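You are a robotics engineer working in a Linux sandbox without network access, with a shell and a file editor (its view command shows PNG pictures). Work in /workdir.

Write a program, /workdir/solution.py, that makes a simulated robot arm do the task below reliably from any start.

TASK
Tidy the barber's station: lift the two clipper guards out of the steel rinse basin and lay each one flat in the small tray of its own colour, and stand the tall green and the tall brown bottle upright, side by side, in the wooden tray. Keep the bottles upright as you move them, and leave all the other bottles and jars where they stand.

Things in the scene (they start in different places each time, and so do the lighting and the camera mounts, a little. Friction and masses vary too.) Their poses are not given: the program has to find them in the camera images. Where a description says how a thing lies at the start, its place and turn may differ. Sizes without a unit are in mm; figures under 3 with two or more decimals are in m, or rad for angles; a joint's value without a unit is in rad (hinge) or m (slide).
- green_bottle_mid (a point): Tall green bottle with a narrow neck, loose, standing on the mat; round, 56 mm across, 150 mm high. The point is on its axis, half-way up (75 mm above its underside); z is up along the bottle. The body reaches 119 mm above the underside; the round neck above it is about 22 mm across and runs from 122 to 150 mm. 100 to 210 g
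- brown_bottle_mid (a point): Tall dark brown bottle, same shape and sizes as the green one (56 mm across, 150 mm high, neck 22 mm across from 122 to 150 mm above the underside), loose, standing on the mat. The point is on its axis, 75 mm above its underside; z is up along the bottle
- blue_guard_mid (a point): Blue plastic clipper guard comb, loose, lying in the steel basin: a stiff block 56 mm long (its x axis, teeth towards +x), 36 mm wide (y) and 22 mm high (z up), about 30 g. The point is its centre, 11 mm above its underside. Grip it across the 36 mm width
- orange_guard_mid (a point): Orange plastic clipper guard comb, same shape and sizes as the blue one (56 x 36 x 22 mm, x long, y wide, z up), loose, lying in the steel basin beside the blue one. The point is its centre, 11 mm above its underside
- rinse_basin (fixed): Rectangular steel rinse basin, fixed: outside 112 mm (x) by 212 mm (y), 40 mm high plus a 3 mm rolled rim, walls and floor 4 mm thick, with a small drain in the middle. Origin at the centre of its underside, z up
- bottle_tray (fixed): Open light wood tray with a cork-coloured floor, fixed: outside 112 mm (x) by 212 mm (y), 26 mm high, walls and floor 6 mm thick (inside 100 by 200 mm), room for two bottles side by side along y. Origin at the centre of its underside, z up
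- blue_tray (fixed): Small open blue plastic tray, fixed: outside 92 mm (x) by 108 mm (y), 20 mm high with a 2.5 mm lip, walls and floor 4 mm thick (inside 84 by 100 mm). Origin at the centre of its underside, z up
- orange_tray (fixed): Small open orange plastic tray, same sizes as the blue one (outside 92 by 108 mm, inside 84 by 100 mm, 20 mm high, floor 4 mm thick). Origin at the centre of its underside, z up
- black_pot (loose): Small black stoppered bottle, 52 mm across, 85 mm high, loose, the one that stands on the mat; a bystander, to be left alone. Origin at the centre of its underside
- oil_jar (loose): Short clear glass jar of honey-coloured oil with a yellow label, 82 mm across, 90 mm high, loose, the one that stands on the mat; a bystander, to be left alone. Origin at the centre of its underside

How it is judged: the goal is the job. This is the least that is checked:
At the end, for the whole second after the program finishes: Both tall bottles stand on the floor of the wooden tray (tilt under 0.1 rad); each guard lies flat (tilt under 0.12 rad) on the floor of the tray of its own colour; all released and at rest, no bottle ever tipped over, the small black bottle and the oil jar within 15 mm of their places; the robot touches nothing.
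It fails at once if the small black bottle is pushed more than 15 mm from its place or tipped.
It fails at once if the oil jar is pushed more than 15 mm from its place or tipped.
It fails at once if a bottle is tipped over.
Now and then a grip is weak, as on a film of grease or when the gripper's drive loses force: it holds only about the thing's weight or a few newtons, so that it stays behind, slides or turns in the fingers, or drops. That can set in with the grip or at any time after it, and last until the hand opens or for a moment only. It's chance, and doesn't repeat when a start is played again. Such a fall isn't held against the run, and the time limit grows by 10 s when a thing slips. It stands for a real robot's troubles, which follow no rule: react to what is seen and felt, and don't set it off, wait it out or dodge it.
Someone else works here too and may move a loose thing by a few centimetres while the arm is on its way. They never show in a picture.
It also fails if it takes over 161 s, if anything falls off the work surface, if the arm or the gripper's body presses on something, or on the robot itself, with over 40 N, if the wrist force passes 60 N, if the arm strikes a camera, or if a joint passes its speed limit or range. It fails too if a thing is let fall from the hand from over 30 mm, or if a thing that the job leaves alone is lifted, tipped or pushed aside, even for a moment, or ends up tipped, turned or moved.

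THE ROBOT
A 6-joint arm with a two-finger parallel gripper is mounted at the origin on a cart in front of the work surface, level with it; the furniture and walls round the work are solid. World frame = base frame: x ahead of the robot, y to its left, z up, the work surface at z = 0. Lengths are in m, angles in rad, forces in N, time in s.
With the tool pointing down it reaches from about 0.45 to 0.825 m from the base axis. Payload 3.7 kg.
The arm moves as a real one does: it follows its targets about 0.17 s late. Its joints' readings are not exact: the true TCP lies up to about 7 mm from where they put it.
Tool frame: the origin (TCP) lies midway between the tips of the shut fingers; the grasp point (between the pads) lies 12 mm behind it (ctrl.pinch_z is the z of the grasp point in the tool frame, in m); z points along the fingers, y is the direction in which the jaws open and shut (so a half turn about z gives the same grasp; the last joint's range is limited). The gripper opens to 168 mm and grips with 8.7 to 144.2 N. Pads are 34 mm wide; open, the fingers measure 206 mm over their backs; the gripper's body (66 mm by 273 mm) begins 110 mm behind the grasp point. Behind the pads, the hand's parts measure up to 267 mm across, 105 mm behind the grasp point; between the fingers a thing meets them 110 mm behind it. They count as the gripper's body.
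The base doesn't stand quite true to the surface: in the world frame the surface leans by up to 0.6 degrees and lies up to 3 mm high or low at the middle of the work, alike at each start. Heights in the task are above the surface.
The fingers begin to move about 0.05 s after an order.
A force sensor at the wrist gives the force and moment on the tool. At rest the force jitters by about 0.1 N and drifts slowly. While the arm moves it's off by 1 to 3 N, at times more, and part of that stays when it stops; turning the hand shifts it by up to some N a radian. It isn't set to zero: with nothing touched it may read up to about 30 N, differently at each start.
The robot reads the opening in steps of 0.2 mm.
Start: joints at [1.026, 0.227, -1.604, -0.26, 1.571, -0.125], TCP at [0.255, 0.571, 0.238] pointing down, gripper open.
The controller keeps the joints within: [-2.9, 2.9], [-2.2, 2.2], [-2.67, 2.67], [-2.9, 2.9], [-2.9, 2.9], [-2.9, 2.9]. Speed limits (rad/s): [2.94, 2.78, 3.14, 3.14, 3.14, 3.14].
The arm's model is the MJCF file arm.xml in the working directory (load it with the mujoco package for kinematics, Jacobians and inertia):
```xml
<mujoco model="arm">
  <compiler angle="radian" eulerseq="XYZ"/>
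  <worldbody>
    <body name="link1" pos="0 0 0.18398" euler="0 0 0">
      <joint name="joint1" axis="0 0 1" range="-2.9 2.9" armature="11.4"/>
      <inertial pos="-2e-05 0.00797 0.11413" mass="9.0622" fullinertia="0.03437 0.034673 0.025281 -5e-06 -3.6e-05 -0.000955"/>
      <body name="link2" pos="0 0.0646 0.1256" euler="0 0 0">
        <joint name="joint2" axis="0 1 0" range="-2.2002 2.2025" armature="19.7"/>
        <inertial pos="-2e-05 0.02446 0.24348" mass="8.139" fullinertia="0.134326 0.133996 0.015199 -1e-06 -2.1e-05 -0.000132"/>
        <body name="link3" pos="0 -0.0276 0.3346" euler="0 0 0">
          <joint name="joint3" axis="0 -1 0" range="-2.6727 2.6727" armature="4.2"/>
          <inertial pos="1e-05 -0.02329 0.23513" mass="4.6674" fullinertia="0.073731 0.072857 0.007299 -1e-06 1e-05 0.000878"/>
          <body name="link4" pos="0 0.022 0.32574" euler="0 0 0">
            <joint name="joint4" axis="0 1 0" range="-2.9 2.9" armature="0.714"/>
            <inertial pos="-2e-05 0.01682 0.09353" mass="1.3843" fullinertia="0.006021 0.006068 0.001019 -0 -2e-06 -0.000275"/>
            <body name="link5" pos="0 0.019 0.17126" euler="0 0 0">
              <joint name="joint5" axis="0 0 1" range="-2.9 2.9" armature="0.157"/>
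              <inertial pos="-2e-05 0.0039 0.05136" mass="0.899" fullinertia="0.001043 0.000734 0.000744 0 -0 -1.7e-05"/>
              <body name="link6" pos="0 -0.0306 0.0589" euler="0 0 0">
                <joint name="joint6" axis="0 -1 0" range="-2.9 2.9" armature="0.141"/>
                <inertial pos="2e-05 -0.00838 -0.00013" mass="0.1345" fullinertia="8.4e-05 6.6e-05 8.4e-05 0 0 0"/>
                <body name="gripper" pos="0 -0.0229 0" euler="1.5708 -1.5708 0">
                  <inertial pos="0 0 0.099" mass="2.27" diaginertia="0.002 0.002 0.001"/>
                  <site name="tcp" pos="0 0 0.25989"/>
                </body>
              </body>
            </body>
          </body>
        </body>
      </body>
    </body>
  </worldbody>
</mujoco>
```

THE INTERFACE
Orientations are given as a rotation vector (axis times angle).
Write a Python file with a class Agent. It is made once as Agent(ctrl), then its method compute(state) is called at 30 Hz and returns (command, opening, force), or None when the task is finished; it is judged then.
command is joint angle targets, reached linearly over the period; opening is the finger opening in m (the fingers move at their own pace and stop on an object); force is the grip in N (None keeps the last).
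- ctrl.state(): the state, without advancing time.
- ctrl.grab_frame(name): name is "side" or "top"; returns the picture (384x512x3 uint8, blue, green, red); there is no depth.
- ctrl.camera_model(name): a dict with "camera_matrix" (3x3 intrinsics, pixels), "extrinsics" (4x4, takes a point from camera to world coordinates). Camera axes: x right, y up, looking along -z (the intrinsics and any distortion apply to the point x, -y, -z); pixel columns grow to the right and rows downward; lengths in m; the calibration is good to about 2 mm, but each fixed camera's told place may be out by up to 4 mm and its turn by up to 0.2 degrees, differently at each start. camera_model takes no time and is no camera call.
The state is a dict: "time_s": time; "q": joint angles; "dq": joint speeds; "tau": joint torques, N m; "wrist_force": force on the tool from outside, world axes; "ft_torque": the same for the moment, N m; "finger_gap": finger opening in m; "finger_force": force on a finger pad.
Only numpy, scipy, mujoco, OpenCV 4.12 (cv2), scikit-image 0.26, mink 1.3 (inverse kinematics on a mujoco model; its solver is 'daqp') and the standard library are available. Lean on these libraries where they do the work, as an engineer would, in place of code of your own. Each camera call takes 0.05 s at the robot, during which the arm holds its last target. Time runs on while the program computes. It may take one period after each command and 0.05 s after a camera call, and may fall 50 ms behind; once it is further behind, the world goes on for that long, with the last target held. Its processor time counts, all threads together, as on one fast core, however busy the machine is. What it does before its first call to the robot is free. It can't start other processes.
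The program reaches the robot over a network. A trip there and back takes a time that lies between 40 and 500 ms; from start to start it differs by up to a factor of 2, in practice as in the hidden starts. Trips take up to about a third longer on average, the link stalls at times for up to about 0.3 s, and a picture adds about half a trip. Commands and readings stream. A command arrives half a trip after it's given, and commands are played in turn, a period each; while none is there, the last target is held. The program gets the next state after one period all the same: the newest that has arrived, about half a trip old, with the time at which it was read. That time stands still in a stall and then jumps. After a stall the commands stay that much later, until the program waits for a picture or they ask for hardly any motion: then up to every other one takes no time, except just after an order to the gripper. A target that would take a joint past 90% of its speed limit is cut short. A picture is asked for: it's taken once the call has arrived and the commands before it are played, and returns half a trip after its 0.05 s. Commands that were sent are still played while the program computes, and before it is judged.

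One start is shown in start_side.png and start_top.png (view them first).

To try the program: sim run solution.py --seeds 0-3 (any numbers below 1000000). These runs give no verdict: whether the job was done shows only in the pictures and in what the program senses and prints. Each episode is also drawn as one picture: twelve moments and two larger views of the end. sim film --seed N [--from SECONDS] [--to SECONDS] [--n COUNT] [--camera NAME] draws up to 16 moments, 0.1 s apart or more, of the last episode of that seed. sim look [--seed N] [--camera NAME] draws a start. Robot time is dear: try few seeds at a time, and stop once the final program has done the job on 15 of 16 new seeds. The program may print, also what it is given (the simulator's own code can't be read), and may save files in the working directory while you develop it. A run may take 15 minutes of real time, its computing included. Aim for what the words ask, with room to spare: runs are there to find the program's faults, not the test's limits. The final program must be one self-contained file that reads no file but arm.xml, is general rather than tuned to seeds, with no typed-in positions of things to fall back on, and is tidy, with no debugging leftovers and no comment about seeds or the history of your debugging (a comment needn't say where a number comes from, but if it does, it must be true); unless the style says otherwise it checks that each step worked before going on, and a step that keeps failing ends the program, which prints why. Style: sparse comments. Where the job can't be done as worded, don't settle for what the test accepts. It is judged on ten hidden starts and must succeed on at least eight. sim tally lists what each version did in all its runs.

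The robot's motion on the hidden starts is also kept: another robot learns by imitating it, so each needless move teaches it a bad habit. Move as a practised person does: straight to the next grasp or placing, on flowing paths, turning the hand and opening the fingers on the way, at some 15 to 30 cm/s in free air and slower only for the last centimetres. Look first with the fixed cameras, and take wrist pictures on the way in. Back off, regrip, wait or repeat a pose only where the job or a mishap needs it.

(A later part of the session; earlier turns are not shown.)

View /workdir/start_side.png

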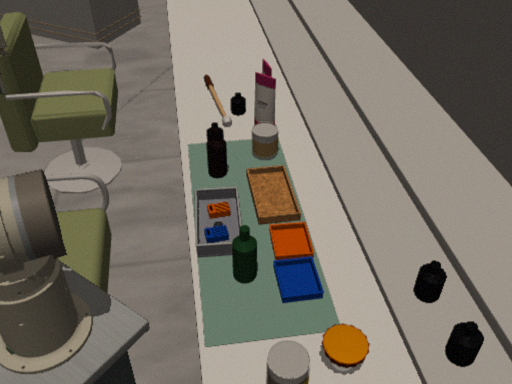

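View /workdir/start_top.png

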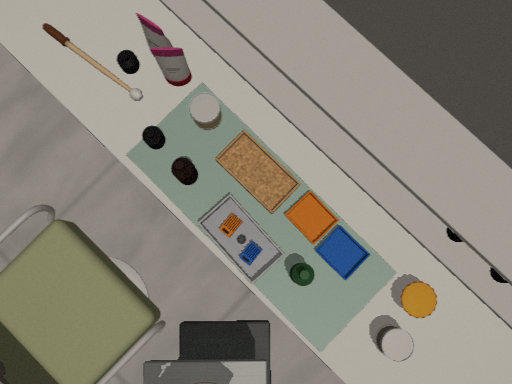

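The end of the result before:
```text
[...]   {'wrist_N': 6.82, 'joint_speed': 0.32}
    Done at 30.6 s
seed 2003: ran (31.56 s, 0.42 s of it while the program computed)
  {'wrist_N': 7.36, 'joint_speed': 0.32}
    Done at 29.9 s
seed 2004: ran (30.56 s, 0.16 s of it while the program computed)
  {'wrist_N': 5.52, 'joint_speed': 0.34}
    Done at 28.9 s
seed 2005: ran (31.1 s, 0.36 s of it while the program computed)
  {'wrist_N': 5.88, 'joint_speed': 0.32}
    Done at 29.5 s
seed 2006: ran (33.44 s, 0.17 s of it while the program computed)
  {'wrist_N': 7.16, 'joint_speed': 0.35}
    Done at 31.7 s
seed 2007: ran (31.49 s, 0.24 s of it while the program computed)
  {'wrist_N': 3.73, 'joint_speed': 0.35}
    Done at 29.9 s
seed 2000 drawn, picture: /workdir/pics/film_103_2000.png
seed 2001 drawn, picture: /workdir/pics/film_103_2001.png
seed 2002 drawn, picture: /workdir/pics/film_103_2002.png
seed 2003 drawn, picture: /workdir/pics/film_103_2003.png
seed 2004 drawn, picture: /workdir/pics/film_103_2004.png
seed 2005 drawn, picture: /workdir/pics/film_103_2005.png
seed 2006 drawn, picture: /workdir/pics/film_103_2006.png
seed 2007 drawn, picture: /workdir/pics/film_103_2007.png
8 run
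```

```bash
cd /workdir; sim run solution.py --seeds 2008-2015 | sed 's/peaks (.*limit): //; /printed:/d; /drawn/d'; python - <<'E'
import cv2,glob,numpy as np
for n,(x0,x1,y0,y1) in (('a',(130,470,740,1080)),('b',(760,1100,760,1100))):
    o=[]
    for s in range(2000,2016):
        im=cv2.imread(glob.glob(f'pics/film_*_{s}.png')[0])[y0:y1,x0:x1];im=cv2.resize(im,None,fx=1.4,fy=1.4,interpolation=cv2.INTER_CUBIC);cv2.putText(im,str(s),(380,25),0,.8,(0,0,255),2);o.append(im)
    cv2.imwrite(n+'.png',np.vstack([np.hstack(o[i:i+4]) for i in range(0,16,4)]))
E
```

View /workdir/a.png

View /workdir/b.png

```text
seed 2008: ran (32.85 s, 0.12 s of it while the program computed)
  {'wrist_N': 5.38, 'joint_speed': 0.32}
    Done at 31.1 s
seed 2009: ran (34.05 s, 0.14 s of it while the program computed)
  {'wrist_N': 5.51, 'joint_speed': 0.34}
    The left bottle slipped
    Done at 32.5 s
seed 2010: ran (32.37 s, 0.34 s of it while the program computed)
  {'wrist_N': 8.46, 'joint_speed': 0.31}
    Done at 30.7 s
seed 2011: ran (32.46 s, 0.29 s of it while the program computed)
  {'wrist_N': 7.58, 'joint_speed': 0.32}
    Done at 30.7 s
seed 2012: ran (40.28 s, 0.09 s of it while the program computed)
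  {'wrist_N': 6.75, 'joint_speed': 0.33}
    The left bottle slipped
    The right bottle slipped
    Done at 38.4 s
seed 2013: ran (31.04 s, 0.29 s of it while the program computed)
  {'wrist_N': 5.23, 'joint_speed': 0.33}
    Done at 29.4 s
seed 2014: ran (32.35 s, 0.18 s of it while the program computed)
  {'wrist_N': 7.6, 'joint_speed': 0.32}
    Done at 30.6 s
seed 2015: ran (39.72 s, 0.33 s of it while the program computed)
  {'wrist_N': 6.44, 'joint_speed': 0.33}
    No grip on the orange guard
    No grip on the orange guard
    Done at 38.0 s
8 run
```

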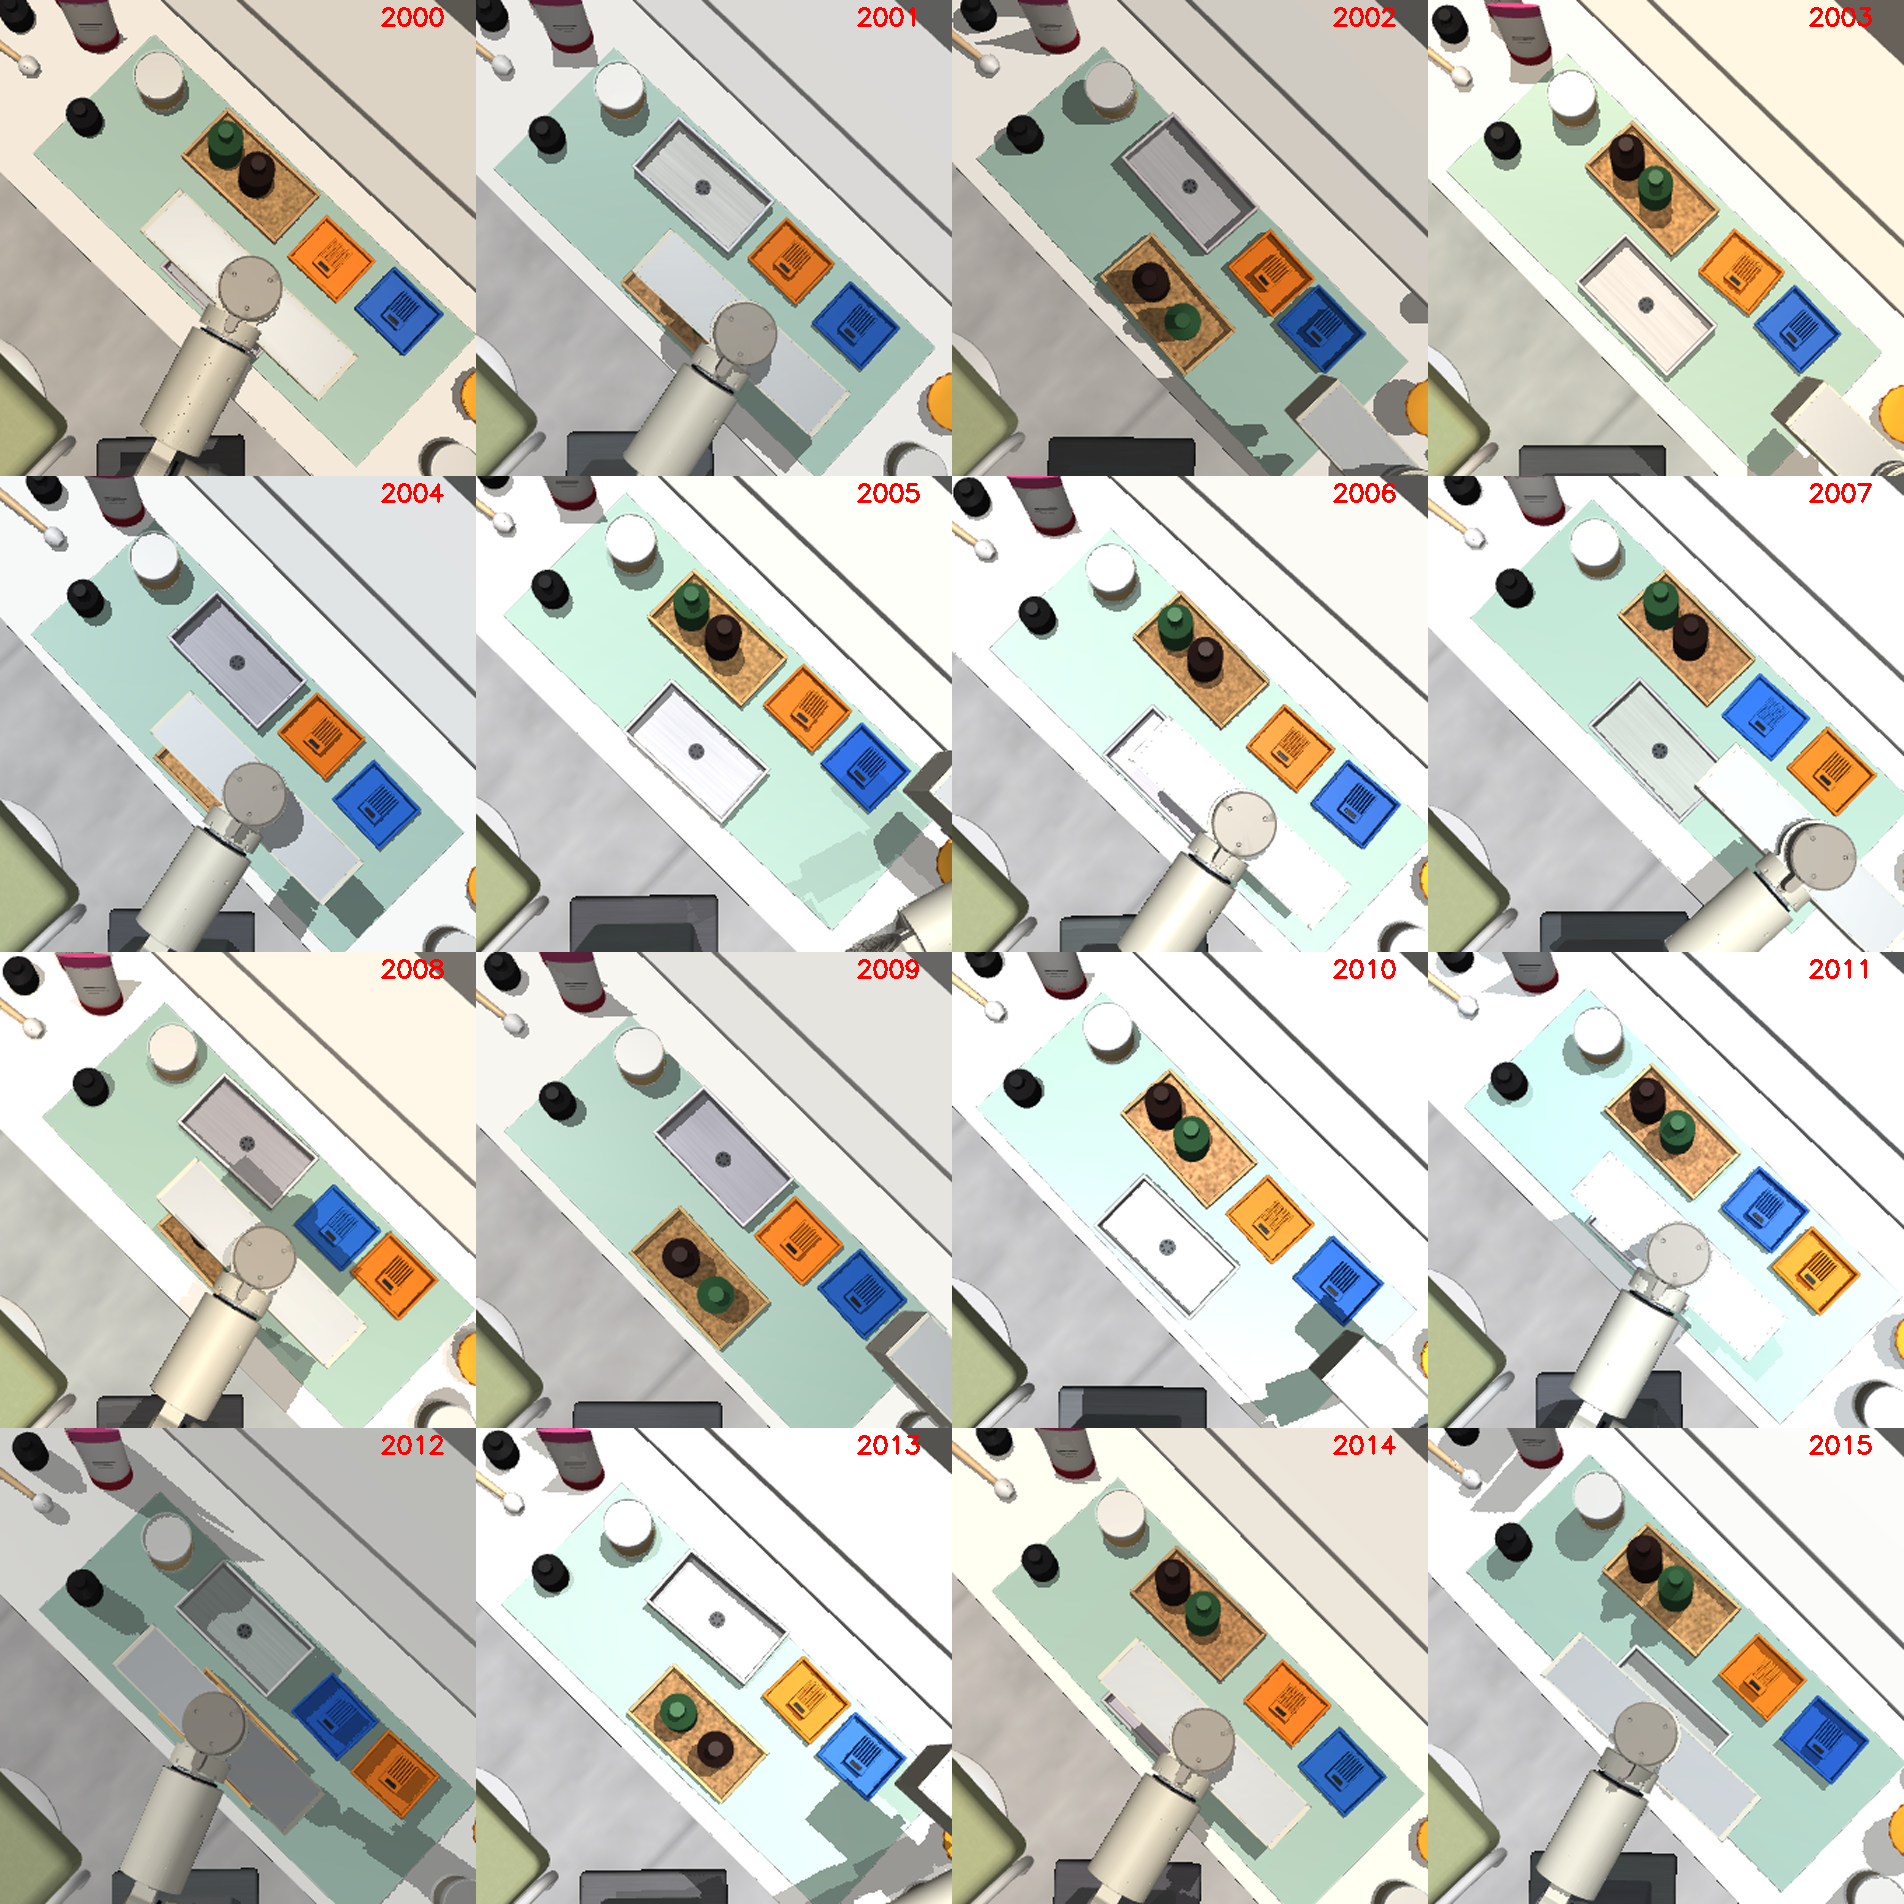

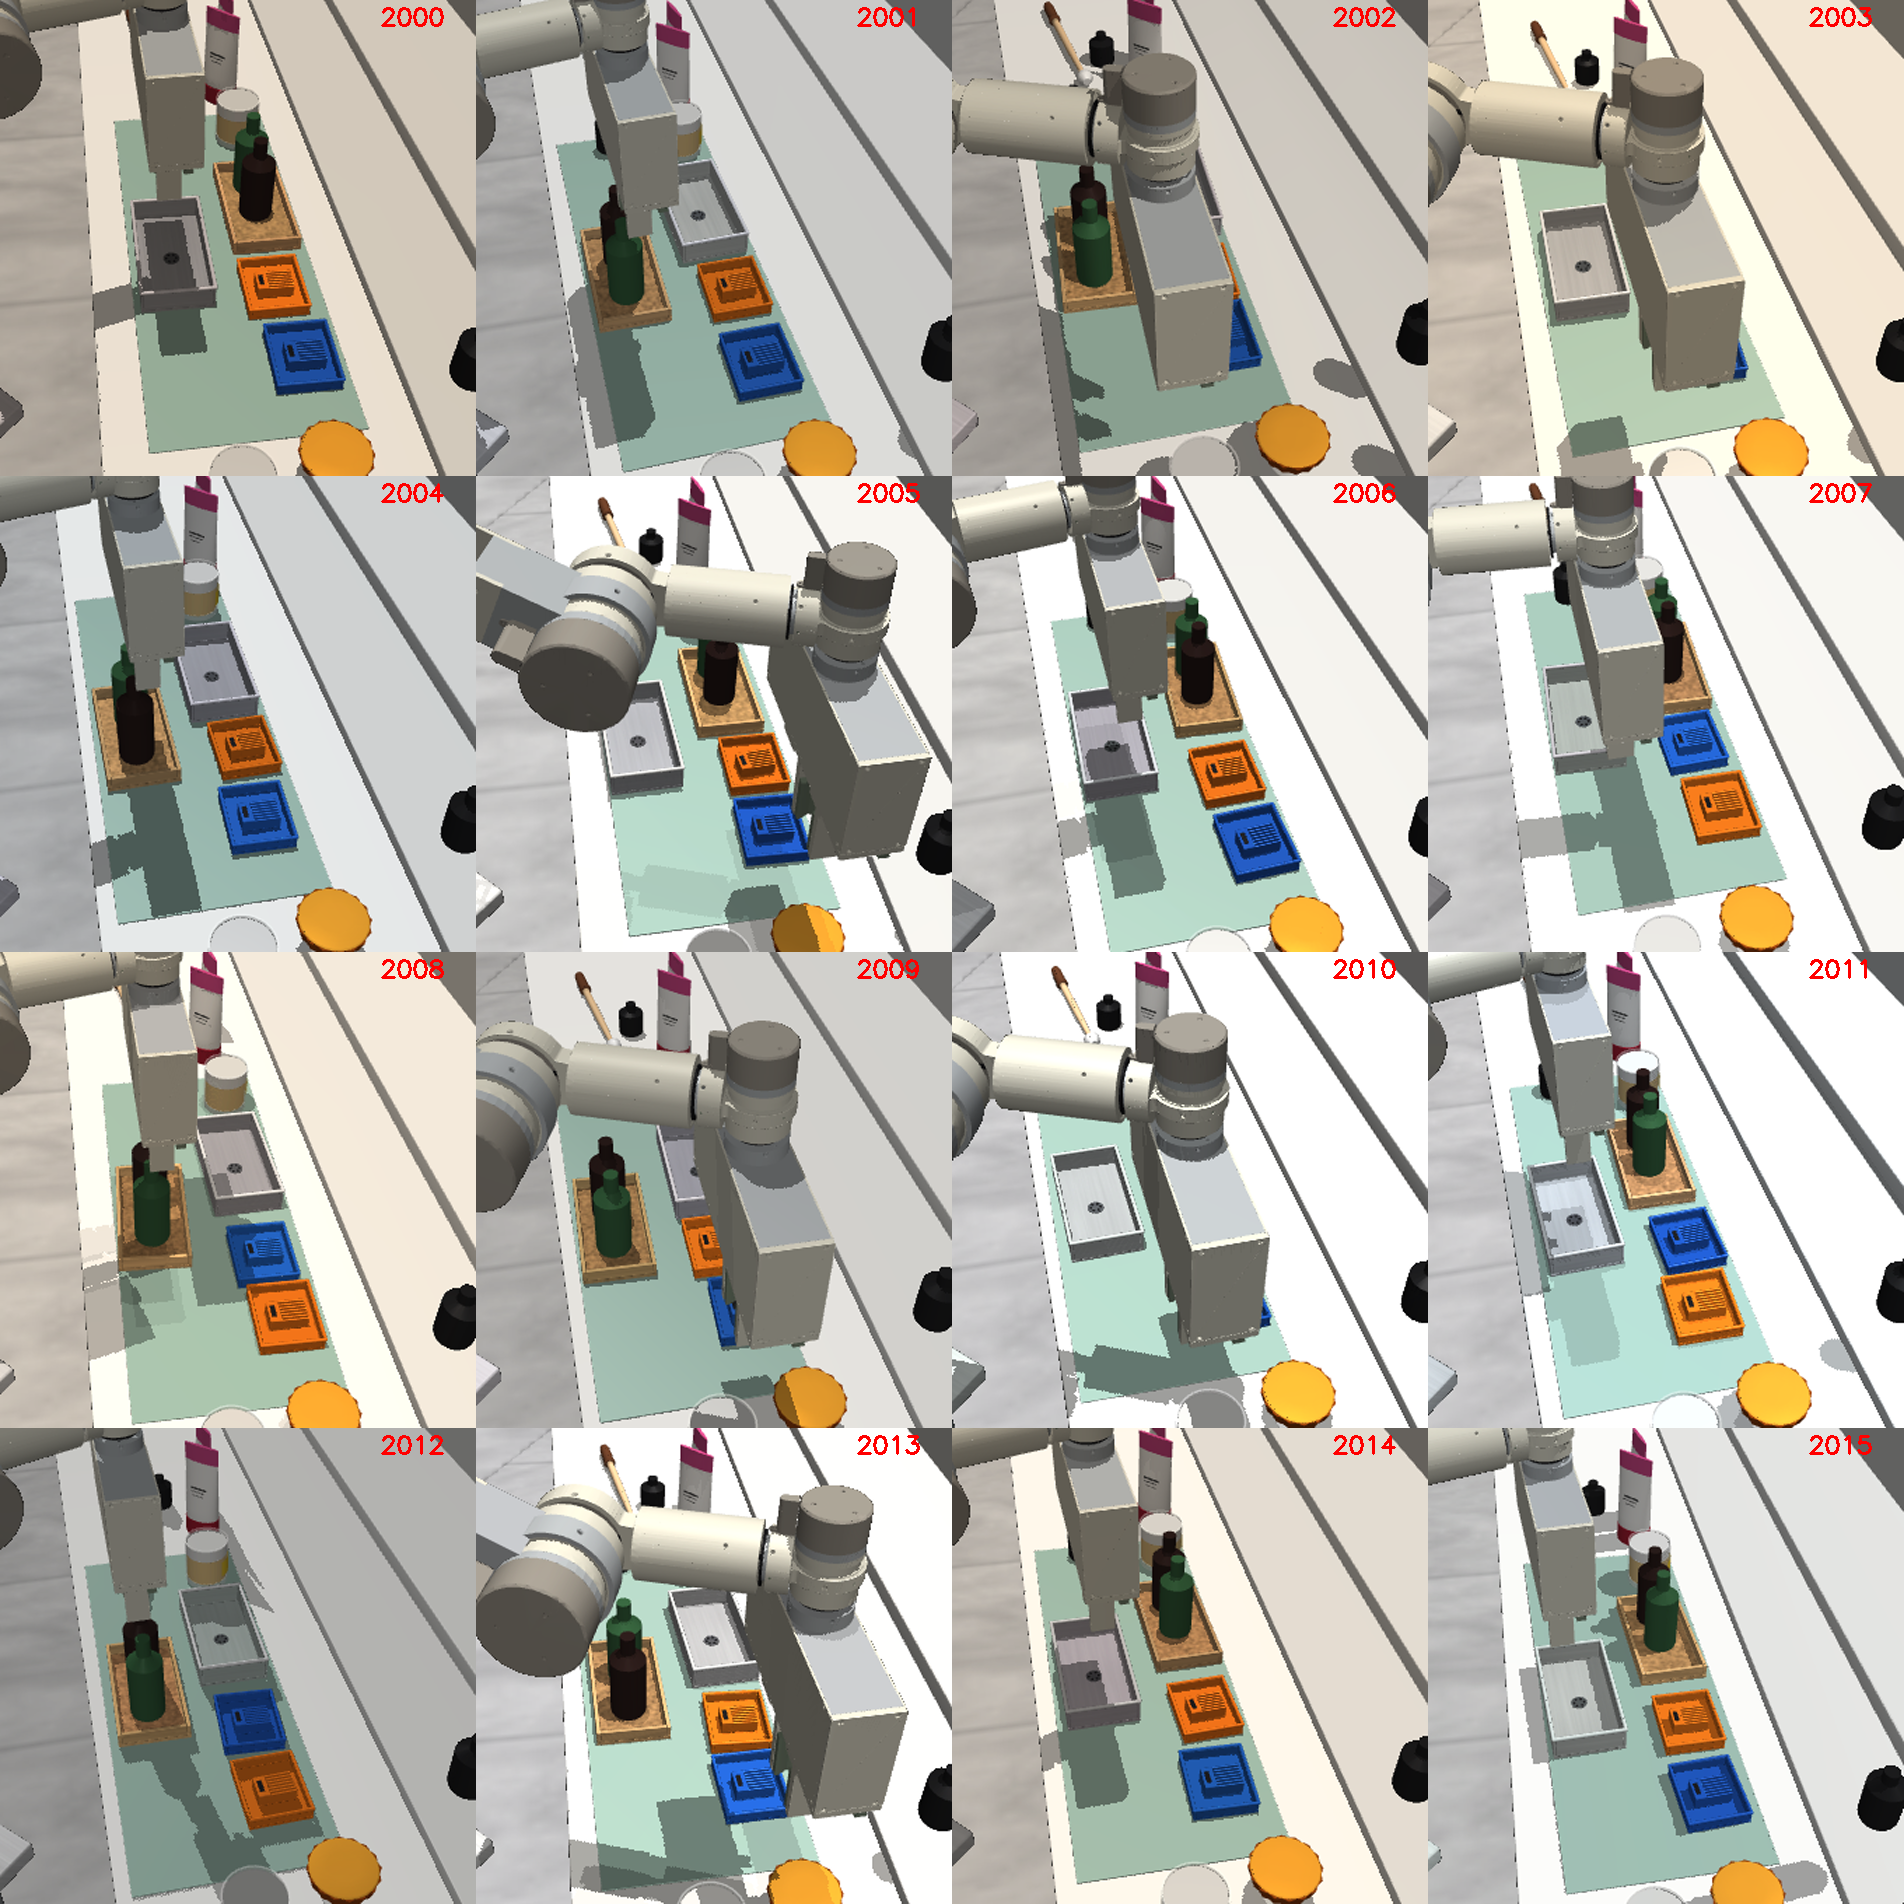

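```bash
cd /workdir; sim film --seed 2015 --from 22 --to 37 --n 16 --camera side; sim film --seed 2015 --from 22 --to 37 --n 16 --camera top; ls -t pics | head -3
```

```text
picture: /workdir/pics/part_1_2015.png
picture: /workdir/pics/part_2_2015.png
part_2_2015.png
part_1_2015.png
film_111_2015.png
```

View /workdir/pics/part_1_2015.png

View /workdir/pics/part_2_2015.png

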